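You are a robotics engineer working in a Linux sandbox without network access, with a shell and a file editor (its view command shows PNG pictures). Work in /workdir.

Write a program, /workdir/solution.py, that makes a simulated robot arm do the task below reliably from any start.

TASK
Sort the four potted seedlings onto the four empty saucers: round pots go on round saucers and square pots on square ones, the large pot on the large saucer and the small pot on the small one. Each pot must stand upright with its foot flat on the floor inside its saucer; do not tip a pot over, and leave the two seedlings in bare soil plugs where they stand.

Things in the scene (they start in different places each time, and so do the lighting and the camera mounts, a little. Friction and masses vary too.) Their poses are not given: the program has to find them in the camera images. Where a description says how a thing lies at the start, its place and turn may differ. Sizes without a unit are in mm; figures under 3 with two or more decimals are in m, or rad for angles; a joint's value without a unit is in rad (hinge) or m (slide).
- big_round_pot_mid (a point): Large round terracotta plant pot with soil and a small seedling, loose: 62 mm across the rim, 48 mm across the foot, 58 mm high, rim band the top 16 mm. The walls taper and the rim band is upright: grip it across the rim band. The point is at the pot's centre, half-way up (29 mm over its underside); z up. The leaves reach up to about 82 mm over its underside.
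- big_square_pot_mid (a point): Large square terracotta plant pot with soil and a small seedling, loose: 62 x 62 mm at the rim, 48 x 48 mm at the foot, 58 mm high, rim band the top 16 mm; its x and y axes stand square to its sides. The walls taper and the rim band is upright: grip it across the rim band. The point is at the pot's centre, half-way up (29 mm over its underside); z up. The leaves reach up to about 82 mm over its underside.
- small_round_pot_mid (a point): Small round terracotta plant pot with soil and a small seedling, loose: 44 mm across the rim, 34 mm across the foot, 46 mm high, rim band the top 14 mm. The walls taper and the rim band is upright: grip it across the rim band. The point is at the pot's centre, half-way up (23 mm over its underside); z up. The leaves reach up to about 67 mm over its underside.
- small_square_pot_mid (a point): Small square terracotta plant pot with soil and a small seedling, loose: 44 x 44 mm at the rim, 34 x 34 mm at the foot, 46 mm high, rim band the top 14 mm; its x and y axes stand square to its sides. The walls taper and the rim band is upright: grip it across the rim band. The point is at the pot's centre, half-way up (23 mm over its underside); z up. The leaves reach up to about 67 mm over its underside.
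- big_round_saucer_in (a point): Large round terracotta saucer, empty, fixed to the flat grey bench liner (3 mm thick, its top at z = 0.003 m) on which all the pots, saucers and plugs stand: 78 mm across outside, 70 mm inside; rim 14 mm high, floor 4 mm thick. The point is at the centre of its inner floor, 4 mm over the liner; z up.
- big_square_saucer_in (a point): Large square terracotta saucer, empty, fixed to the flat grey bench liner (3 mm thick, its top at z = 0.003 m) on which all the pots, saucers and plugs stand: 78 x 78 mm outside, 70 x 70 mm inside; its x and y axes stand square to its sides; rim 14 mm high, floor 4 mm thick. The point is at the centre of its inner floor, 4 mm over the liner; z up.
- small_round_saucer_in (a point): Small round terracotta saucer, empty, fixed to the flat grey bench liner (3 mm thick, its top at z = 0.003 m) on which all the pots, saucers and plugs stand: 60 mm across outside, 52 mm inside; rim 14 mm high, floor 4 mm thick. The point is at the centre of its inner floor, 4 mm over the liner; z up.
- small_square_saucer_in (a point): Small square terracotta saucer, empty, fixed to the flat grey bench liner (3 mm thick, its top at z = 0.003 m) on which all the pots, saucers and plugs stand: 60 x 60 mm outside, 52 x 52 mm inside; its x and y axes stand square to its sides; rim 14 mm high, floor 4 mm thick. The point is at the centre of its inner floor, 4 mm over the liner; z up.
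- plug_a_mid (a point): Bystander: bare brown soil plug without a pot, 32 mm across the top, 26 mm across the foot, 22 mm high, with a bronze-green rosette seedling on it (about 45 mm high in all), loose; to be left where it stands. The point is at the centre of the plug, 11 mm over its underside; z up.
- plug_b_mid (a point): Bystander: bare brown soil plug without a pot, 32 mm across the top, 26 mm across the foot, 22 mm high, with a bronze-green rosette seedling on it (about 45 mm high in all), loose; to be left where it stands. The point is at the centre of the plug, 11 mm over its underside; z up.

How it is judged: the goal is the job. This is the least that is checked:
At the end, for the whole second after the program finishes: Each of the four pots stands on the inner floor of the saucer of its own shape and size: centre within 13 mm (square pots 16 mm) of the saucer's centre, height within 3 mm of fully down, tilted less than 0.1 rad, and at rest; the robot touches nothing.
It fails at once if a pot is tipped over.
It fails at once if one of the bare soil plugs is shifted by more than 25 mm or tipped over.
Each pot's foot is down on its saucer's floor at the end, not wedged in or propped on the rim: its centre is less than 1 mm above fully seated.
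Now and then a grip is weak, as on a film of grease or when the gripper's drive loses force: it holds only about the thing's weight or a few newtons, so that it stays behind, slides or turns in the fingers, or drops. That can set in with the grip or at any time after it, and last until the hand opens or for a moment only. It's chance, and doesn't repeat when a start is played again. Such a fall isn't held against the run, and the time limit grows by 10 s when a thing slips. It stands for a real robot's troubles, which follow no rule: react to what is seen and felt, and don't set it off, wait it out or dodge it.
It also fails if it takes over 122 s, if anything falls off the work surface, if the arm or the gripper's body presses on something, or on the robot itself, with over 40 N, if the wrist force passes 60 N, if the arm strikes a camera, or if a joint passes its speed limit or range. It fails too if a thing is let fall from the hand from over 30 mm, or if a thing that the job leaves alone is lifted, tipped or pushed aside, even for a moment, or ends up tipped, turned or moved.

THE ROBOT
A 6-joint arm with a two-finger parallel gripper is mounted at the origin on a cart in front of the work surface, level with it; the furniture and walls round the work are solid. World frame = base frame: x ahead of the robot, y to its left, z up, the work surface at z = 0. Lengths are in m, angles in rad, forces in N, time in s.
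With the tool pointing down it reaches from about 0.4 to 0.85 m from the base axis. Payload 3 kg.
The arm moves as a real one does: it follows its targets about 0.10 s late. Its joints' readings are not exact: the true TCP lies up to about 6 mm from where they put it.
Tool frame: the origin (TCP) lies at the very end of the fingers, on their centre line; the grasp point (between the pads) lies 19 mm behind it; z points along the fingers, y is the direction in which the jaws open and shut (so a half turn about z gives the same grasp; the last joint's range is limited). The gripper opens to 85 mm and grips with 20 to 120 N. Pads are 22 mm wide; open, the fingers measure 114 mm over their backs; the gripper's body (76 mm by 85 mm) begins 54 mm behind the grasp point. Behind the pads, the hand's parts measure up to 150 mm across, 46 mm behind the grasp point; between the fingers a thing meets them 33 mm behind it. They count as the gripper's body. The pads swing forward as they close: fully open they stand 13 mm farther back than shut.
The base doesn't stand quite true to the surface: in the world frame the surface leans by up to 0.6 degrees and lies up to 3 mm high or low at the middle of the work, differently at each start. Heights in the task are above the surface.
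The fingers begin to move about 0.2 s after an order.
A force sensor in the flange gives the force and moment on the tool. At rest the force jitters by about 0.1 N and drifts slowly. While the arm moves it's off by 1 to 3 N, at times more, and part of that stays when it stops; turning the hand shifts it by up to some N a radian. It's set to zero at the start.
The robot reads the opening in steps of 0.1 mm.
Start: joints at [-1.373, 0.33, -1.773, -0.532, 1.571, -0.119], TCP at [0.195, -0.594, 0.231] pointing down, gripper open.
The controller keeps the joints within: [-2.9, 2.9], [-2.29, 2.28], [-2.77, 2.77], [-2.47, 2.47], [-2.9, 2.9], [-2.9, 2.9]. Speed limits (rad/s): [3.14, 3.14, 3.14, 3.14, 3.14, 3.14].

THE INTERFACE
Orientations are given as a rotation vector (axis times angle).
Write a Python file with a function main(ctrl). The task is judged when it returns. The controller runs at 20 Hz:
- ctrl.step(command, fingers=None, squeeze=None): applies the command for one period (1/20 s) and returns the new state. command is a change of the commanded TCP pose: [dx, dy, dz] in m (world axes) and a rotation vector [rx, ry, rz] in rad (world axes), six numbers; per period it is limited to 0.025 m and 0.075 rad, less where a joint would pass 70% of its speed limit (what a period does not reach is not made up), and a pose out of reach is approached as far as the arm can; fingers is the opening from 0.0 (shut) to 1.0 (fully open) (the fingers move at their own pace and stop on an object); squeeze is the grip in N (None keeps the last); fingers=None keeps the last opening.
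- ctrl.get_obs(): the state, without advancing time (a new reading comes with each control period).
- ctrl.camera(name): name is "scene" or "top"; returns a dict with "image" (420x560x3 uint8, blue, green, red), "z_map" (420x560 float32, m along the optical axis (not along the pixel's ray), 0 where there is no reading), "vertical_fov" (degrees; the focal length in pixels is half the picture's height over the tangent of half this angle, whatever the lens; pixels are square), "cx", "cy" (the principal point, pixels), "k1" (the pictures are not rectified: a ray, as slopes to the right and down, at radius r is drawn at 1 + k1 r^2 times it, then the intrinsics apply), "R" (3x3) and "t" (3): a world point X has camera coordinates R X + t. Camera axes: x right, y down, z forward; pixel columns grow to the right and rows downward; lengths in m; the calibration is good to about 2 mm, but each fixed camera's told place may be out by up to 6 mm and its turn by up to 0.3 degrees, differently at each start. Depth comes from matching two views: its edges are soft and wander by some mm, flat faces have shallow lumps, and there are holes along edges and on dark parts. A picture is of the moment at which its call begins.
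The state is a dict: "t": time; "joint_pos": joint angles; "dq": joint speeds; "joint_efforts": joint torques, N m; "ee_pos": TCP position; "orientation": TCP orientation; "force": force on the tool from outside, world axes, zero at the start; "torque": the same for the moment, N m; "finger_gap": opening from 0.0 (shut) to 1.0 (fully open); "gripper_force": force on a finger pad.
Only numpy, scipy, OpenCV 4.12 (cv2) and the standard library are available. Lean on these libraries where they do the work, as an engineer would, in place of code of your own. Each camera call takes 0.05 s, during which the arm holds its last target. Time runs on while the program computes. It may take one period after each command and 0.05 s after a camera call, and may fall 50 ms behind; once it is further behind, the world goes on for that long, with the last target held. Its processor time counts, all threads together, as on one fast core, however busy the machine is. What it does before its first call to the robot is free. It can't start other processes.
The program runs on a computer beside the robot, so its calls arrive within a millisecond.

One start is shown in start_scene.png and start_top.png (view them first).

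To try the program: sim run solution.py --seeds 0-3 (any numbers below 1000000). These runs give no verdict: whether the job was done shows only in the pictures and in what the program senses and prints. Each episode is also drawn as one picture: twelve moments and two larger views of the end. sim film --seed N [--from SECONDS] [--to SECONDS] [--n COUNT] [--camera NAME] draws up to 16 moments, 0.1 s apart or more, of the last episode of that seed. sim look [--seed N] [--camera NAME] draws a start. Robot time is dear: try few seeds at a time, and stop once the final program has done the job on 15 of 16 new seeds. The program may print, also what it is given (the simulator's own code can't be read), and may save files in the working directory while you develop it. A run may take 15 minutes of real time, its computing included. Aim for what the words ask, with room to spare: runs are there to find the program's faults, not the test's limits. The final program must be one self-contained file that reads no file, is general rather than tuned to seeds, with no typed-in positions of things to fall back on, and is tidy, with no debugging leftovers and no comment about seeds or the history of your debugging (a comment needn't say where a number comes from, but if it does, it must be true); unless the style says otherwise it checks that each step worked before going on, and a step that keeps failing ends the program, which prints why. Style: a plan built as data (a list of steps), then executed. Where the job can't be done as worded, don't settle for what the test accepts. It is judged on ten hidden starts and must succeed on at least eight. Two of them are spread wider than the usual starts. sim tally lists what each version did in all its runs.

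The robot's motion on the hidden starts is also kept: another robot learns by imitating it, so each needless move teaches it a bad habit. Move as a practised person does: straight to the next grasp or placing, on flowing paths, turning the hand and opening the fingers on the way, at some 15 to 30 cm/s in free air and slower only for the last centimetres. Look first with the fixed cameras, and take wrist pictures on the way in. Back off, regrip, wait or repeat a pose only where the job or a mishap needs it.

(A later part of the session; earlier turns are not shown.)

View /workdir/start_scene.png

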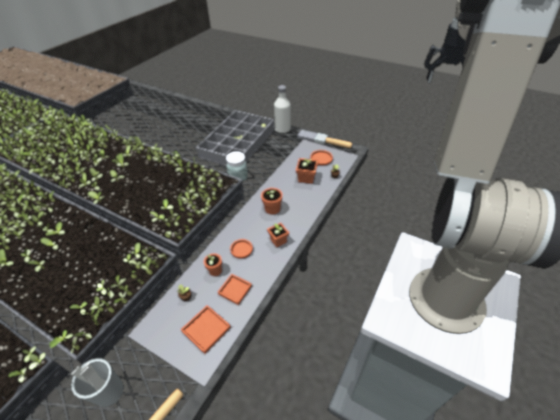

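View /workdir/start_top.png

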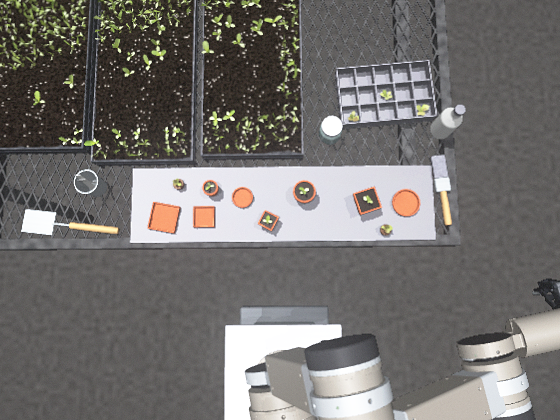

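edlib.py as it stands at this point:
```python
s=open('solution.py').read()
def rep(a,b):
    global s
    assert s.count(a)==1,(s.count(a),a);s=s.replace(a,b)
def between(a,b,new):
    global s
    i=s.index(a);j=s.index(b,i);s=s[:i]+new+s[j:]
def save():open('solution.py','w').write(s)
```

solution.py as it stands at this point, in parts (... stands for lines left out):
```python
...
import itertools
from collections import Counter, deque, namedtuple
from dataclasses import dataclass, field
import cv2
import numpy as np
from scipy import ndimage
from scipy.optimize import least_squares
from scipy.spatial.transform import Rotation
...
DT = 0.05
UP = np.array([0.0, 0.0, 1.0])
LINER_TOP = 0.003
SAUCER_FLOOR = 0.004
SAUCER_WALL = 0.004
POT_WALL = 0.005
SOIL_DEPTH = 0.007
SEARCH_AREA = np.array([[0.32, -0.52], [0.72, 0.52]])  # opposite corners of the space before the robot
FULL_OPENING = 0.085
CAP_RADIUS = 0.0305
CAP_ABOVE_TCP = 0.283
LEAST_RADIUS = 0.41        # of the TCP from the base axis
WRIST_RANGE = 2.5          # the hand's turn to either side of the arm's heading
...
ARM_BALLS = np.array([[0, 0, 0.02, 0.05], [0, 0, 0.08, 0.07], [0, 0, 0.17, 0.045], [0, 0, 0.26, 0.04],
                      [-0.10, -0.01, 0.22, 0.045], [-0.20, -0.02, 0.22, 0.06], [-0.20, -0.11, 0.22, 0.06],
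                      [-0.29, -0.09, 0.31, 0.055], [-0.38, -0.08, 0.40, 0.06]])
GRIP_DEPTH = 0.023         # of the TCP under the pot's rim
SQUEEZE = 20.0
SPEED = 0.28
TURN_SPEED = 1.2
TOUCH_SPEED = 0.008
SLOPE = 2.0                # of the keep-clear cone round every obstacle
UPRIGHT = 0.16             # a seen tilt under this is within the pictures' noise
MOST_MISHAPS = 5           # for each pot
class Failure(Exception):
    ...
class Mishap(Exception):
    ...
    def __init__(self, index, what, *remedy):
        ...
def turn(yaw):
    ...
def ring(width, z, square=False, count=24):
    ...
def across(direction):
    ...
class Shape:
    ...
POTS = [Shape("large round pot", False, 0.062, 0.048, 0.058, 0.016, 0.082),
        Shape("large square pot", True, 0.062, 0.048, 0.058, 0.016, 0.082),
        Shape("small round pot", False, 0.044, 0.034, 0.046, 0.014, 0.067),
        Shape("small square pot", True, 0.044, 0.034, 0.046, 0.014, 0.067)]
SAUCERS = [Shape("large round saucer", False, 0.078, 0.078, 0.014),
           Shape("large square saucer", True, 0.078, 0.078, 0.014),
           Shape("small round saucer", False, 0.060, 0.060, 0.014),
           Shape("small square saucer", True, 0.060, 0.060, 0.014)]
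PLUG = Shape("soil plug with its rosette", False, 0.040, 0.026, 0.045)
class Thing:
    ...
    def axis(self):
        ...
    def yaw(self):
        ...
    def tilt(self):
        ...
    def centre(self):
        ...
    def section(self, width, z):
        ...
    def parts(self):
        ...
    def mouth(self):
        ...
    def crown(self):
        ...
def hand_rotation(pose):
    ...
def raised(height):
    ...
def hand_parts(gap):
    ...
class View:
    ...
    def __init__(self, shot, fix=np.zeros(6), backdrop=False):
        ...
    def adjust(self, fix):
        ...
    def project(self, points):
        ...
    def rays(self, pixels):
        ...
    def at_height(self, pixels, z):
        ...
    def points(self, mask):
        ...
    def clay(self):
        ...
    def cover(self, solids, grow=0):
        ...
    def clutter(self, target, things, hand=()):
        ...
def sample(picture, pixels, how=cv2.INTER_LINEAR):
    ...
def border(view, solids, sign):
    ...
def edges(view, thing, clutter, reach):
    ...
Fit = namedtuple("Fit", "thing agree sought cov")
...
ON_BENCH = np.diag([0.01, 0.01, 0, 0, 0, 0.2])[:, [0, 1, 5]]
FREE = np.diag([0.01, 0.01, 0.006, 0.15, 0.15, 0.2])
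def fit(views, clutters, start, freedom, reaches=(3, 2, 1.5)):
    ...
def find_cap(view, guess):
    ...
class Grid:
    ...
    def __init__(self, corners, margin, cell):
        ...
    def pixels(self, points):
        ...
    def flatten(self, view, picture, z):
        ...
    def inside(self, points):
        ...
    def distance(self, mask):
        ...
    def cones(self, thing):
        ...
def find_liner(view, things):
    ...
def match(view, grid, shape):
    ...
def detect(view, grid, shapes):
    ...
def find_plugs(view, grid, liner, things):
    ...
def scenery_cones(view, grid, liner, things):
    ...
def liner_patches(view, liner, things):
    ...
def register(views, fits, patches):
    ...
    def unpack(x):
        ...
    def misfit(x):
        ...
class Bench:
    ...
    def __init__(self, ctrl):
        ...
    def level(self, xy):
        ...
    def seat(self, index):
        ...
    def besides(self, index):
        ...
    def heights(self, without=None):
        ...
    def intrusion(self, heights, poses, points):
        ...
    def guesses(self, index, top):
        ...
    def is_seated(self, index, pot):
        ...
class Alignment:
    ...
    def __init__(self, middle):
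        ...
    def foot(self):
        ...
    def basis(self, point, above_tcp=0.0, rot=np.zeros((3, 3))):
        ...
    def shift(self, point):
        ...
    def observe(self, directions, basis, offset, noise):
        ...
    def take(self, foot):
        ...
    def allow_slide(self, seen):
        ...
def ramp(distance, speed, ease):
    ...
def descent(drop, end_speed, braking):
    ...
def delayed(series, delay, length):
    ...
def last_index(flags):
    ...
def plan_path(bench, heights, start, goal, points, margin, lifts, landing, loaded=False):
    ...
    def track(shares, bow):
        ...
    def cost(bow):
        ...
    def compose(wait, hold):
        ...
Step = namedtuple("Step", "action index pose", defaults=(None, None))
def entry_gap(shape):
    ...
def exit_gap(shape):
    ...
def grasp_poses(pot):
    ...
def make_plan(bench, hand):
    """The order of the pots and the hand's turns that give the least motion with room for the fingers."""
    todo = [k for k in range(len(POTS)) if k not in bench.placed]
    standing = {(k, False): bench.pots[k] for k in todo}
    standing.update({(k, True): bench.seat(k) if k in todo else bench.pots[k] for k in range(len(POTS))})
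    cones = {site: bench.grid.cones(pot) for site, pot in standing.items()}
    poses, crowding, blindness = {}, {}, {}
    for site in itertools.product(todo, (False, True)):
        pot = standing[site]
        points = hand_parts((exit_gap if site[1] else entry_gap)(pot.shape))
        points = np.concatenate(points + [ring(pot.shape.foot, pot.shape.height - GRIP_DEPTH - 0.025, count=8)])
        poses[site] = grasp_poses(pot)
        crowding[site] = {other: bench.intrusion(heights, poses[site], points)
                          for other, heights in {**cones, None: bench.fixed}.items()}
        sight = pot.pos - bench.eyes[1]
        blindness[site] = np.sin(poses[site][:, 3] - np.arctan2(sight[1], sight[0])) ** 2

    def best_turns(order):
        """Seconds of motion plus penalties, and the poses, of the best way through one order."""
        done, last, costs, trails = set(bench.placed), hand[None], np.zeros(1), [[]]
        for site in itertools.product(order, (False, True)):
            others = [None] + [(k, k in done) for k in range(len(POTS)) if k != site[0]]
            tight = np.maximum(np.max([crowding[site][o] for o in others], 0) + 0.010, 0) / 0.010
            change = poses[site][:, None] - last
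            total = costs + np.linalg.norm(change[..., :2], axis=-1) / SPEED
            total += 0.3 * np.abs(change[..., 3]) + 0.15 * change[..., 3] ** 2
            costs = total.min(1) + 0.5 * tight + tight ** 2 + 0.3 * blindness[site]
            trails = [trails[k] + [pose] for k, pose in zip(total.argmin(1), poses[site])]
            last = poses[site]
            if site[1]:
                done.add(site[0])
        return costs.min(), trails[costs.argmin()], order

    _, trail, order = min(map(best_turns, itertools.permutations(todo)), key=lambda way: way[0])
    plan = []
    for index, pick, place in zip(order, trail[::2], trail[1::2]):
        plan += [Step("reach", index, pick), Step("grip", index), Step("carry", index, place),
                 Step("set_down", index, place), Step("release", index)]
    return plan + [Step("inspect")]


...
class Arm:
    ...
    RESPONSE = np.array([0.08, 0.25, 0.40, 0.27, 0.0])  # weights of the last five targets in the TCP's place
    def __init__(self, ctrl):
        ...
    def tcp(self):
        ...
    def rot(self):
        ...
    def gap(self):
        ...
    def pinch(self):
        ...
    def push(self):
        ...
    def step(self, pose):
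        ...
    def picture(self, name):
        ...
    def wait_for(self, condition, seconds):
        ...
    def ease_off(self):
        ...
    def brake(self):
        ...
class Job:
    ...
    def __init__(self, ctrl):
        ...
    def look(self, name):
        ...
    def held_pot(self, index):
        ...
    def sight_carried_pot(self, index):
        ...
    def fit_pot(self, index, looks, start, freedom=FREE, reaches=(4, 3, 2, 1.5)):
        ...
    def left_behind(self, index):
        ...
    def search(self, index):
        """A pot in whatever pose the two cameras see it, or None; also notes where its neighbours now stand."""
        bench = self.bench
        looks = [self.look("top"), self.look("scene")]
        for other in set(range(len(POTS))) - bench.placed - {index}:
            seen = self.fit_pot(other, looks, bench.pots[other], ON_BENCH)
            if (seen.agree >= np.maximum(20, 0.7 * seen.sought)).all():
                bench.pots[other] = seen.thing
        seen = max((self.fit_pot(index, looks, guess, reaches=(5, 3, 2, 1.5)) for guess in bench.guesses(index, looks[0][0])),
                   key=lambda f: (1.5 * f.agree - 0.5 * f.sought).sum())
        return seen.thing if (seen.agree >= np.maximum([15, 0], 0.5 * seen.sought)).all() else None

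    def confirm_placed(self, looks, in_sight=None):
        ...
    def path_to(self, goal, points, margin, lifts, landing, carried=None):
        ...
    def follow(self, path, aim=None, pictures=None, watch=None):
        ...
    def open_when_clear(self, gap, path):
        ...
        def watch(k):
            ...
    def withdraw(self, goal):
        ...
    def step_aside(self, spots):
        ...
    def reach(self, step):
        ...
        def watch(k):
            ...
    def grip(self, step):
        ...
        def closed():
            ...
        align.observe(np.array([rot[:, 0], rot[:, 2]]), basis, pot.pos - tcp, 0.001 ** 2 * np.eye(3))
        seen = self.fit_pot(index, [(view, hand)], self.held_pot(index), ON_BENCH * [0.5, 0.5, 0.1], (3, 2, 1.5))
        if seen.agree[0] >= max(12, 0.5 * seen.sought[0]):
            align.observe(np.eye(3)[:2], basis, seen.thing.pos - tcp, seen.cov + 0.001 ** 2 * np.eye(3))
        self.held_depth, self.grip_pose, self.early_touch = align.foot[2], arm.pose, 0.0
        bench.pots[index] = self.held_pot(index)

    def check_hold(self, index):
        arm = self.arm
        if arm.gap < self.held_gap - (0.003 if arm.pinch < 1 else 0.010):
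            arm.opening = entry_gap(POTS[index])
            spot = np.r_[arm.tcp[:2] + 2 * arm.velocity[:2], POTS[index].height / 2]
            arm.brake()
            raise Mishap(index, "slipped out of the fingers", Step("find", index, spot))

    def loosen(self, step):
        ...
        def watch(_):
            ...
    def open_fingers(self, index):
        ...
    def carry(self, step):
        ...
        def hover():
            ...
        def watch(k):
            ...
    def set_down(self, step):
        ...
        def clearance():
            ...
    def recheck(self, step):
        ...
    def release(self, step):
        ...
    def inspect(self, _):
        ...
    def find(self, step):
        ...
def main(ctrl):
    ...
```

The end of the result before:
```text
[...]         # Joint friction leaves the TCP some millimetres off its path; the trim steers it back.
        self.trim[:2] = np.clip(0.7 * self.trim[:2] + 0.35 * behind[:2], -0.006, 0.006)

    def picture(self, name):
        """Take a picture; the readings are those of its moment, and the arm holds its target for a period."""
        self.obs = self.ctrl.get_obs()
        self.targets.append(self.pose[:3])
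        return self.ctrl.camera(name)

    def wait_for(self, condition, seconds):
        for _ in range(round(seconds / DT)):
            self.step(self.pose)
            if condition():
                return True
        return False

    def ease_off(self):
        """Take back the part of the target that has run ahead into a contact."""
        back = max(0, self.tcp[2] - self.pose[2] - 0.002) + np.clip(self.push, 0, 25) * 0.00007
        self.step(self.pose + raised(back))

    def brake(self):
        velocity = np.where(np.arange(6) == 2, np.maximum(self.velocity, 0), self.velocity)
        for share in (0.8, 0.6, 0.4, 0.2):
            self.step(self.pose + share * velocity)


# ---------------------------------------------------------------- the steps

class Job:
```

```bash
cd /workdir; cat > ed9.py <<'E'
from edlib import *
rep("/ 0.024,","/ 0.022,")
rep('''        seen = max((self.fit_pot(index, looks, guess, reaches=(5, 3, 2, 1.5)) for guess in bench.guesses(index, looks[0][0])),
                   key=lambda f: (1.5 * f.agree - 0.5 * f.sought).sum())
''','''        guesses = bench.guesses(index, looks[0][0])
        seen = max((self.fit_pot(index, looks, guess, reaches=(5, 3, 2, 1.5)) for guess in guesses),
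                   key=lambda f: (1.5 * f.agree - 0.5 * f.sought).sum())
''')
rep('''        """Seconds of motion plus penalties, and the poses, of the best way through one order."""''','''        """The best way through one order: its seconds of motion plus penalties, its poses and the order."""''')
rep('''        blindness[site] = np.sin(poses[site][:, 3] - np.arctan2(sight[1], sight[0])) ** 2
''','''        # A finger hides the pot when the jaws lie along the scene camera's line of sight.
        blindness[site] = np.sin(poses[site][:, 3] - np.arctan2(sight[1], sight[0])) ** 2
''')
rep('''    standing = {(k, False)''','''    # A site is (pot, False) where a pot stands now and (pot, True) where it ends up.
    standing = {(k, False)''')
rep('''    def check_hold(self, index):
''','''    def check_hold(self, index):
        """Stop if the fingers close on nothing."""
''')
save()
E
python3 ed9.py; sim run solution.py --seeds 100-107
```

```text
seed 100: ran (25.92 s, 0.32 s of it while the program computed)
  peaks (forces smoothed over 0.04 s; joint_speed as a share of its limit): {'wrist_N': 20.01, 'joint_speed': 0.35}
  printed:
    carry: the large round pot was felt to slip as it was lifted
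    All four pots are seen seated in their saucers.
seed 101: ran (26.44 s, 0.29 s of it while the program computed)
  peaks (forces smoothed over 0.04 s; joint_speed as a share of its limit): {'wrist_N': 19.07, 'joint_speed': 0.56}
  printed:
    All four pots are seen seated in their saucers.
seed 102: ran (23.99 s, 0.34 s of it while the program computed)
  peaks (forces smoothed over 0.04 s; joint_speed as a share of its limit): {'wrist_N': 19.47, 'joint_speed': 0.31}
  printed:
    All four pots are seen seated in their saucers.
seed 103: ran (24.31 s, 0.31 s of it while the program computed)
  peaks (forces smoothed over 0.04 s; joint_speed as a share of its limit): {'wrist_N': 27.0, 'joint_speed': 0.51}
  printed:
    carry: the small round pot was felt to slip as it was lifted
    All four pots are seen seated in their saucers.
seed 104: ran (24.43 s, 0.28 s of it while the program computed)
  peaks (forces smoothed over 0.04 s; joint_speed as a share of its limit): {'wrist_N': 21.0, 'joint_speed': 0.39}
  printed:
    All four pots are seen seated in their saucers.
seed 105: ran (27.27 s, 0.38 s of it while the program computed)
  peaks (forces smoothed over 0.04 s; joint_speed as a share of its limit): {'wrist_N': 19.18, 'joint_speed': 0.32}
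  printed:
    All four pots are seen seated in their saucers.
seed 106: ran (24.02 s, 0.33 s of it while the program computed)
  peaks (forces smoothed over 0.04 s; joint_speed as a share of its limit): {'wrist_N': 17.68, 'joint_speed': 0.34}
  printed:
    All four pots are seen seated in their saucers.
seed 107: ran (23.36 s, 0.26 s of it while the program computed)
  peaks (forces smoothed over 0.04 s; joint_speed as a share of its limit): {'wrist_N': 28.47, 'joint_speed': 0.31}
  printed:
    All four pots are seen seated in their saucers.
seed 100 drawn, picture: /workdir/pics/film_62_100.png
seed 101 drawn, picture: /workdir/pics/film_62_101.png
seed 102 drawn, picture: /workdir/pics/film_62_102.png
seed 103 drawn, picture: /workdir/pics/film_62_103.png
seed 104 drawn, picture: /workdir/pics/film_62_104.png
seed 105 drawn, picture: /workdir/pics/film_62_105.png
seed 106 drawn, picture: /workdir/pics/film_62_106.png
seed 107 drawn, picture: /workdir/pics/film_62_107.png
8 run
```

```bash
cd /workdir; sim run solution.py --seeds 108-115 | grep -v -e printed -e drawn; python3 - <<'E'
import cv2,glob,numpy as np
T=[]
for s in range(100,116):
    f=sorted(glob.glob('pics/film_*_%d.png'%s))[-1];im=cv2.imread(f)[675+150:675+280,110:490]
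    im=cv2.resize(im,None,fx=2.2,fy=2.2,interpolation=cv2.INTER_CUBIC);im=cv2.convertScaleAbs(im,alpha=1.5);cv2.putText(im,str(s),(5,20),0,.7,(0,255,255),2);T.append(im)
cv2.imwrite('a.png',np.vstack([np.hstack(T[i:i+2]) for i in range(0,8,2)]));cv2.imwrite('b.png',np.vstack([np.hstack(T[i:i+2]) for i in range(8,16,2)]))
E
```

View /workdir/a.png

View /workdir/b.png

```text
seed 108: ran (24.6 s, 0.3 s of it while the program computed)
  peaks (forces smoothed over 0.04 s; joint_speed as a share of its limit): {'wrist_N': 19.42, 'joint_speed': 0.53}
    All four pots are seen seated in their saucers.
seed 109: ran (24.46 s, 0.31 s of it while the program computed)
  peaks (forces smoothed over 0.04 s; joint_speed as a share of its limit): {'wrist_N': 30.24, 'joint_speed': 0.41}
    All four pots are seen seated in their saucers.
seed 110: ran (25.12 s, 0.28 s of it while the program computed)
  peaks (forces smoothed over 0.04 s; joint_speed as a share of its limit): {'wrist_N': 28.92, 'joint_speed': 0.41}
    carry: the large square pot was felt to slip as it was lifted
    All four pots are seen seated in their saucers.
seed 111: ran (25.82 s, 0.37 s of it while the program computed)
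  peaks (forces smoothed over 0.04 s; joint_speed as a share of its limit): {'wrist_N': 23.9, 'joint_speed': 0.52}
    carry: the large round pot was felt to slip as it was lifted
    All four pots are seen seated in their saucers.
seed 112: ran (23.32 s, 0.28 s of it while the program computed)
  peaks (forces smoothed over 0.04 s; joint_speed as a share of its limit): {'wrist_N': 21.15, 'joint_speed': 0.34}
    All four pots are seen seated in their saucers.
seed 113: ran (25.18 s, 0.28 s of it while the program computed)
  peaks (forces smoothed over 0.04 s; joint_speed as a share of its limit): {'wrist_N': 21.87, 'joint_speed': 0.42}
    All four pots are seen seated in their saucers.
seed 114: ran (22.37 s, 0.32 s of it while the program computed)
  peaks (forces smoothed over 0.04 s; joint_speed as a share of its limit): {'wrist_N': 25.89, 'joint_speed': 0.37}
    All four pots are seen seated in their saucers.
seed 115: ran (22.02 s, 0.33 s of it while the program computed)
  peaks (forces smoothed over 0.04 s; joint_speed as a share of its limit): {'wrist_N': 27.18, 'joint_speed': 0.47}
    All four pots are seen seated in their saucers.
8 run
```

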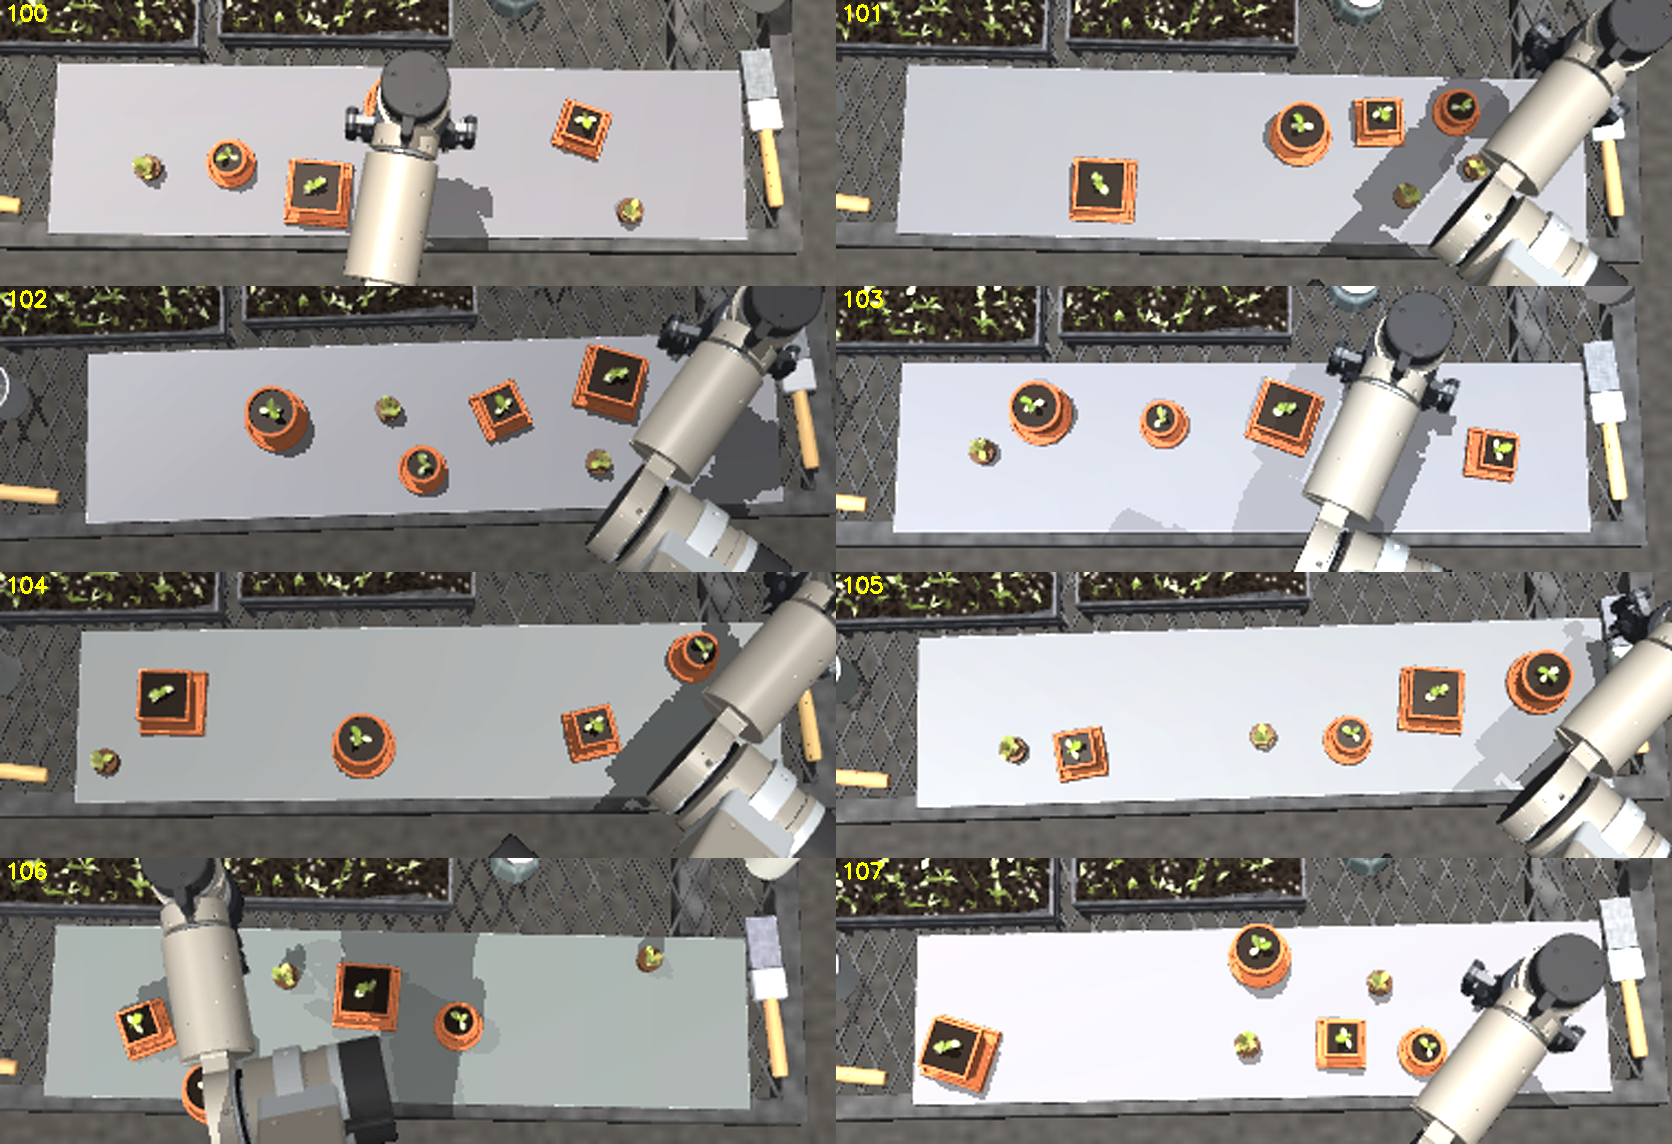

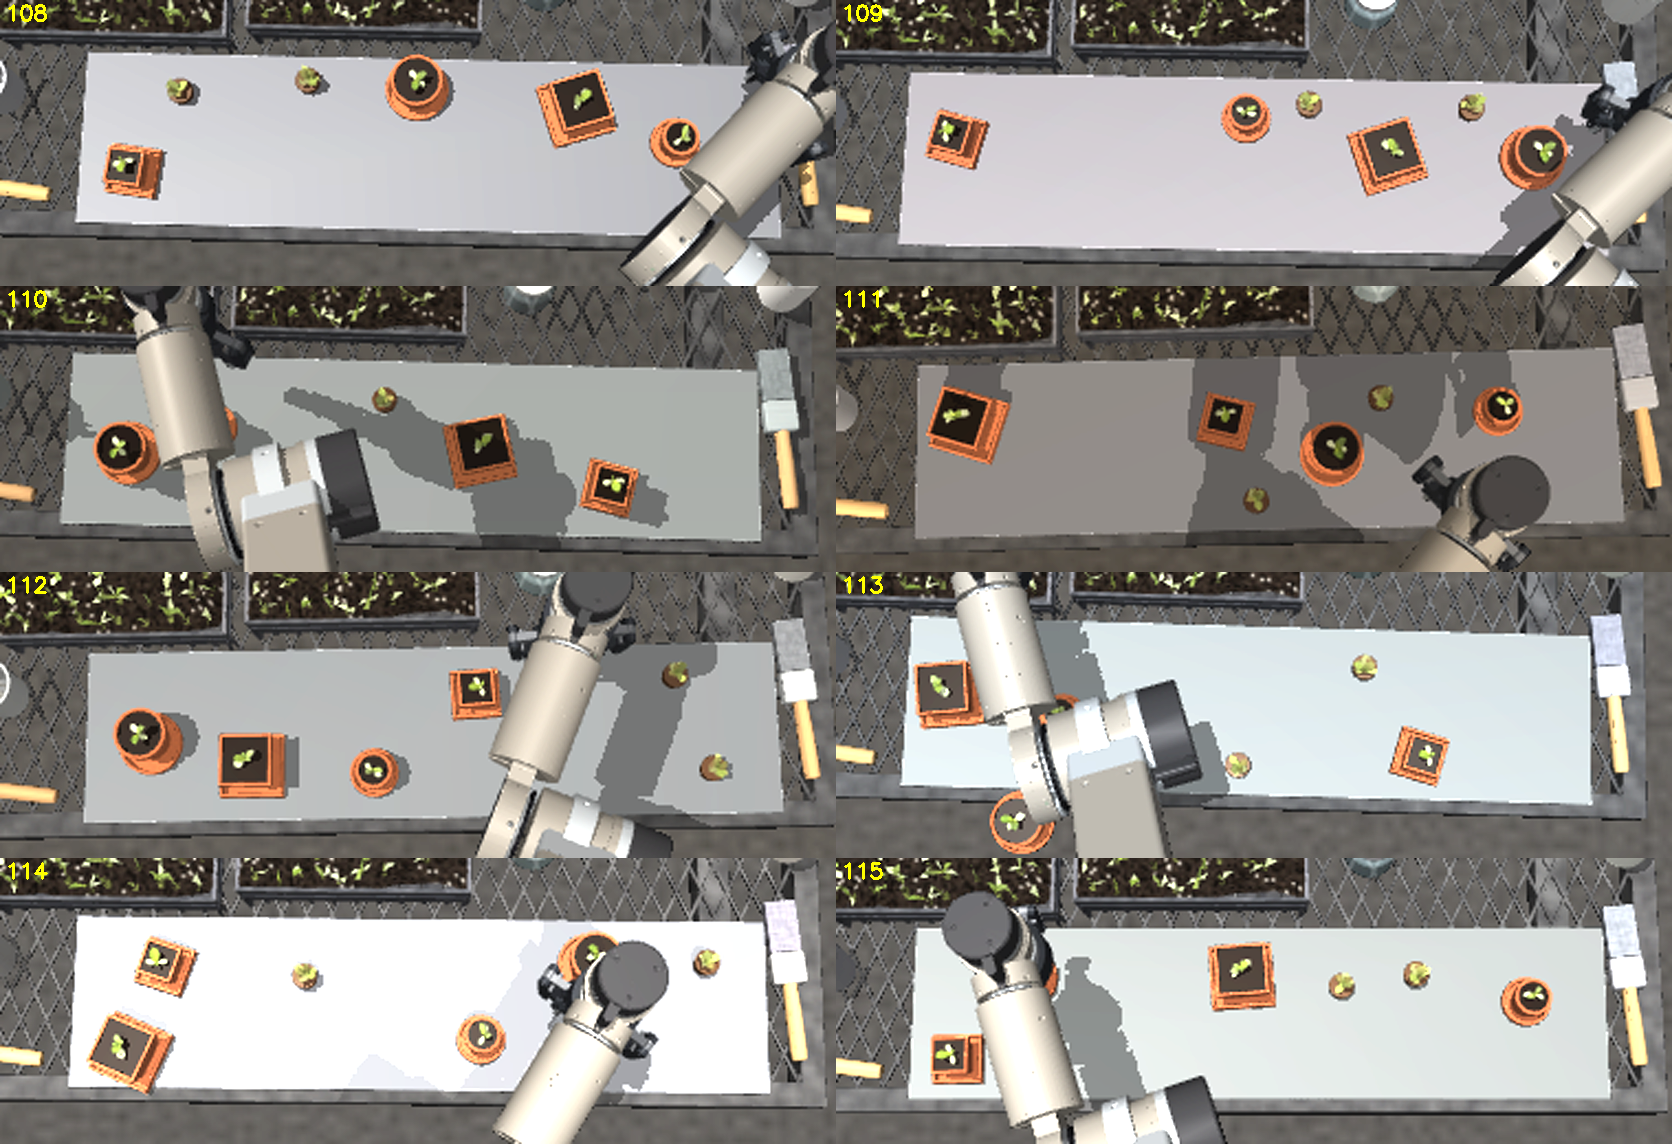

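```bash
cd /workdir; sim look --seed 113 --camera top; cp pics/film_*_113.png f113.png; python3 - <<'E'
import cv2,glob,numpy as np
T=[]
for s in (100,106,110,113,114,115):
    f=sorted(glob.glob('pics/film_*_%d.png'%s))[-1];im=cv2.imread(f)[675+100:675+450,660:1060]
    im=cv2.resize(im,None,fx=1.4,fy=1.4,interpolation=cv2.INTER_CUBIC);im=cv2.convertScaleAbs(im,alpha=1.5);cv2.putText(im,str(s),(5,20),0,.7,(0,255,255),2);T.append(im)
cv2.imwrite('a.png',np.vstack([np.hstack(T[:3]),np.hstack(T[3:])]))
E
ls -t pics | head -3
```

View /workdir/f113.png

View /workdir/a.png

```text
picture: /workdir/pics/look_1.png
look_1.png
film_70_115.png
film_70_114.png
```

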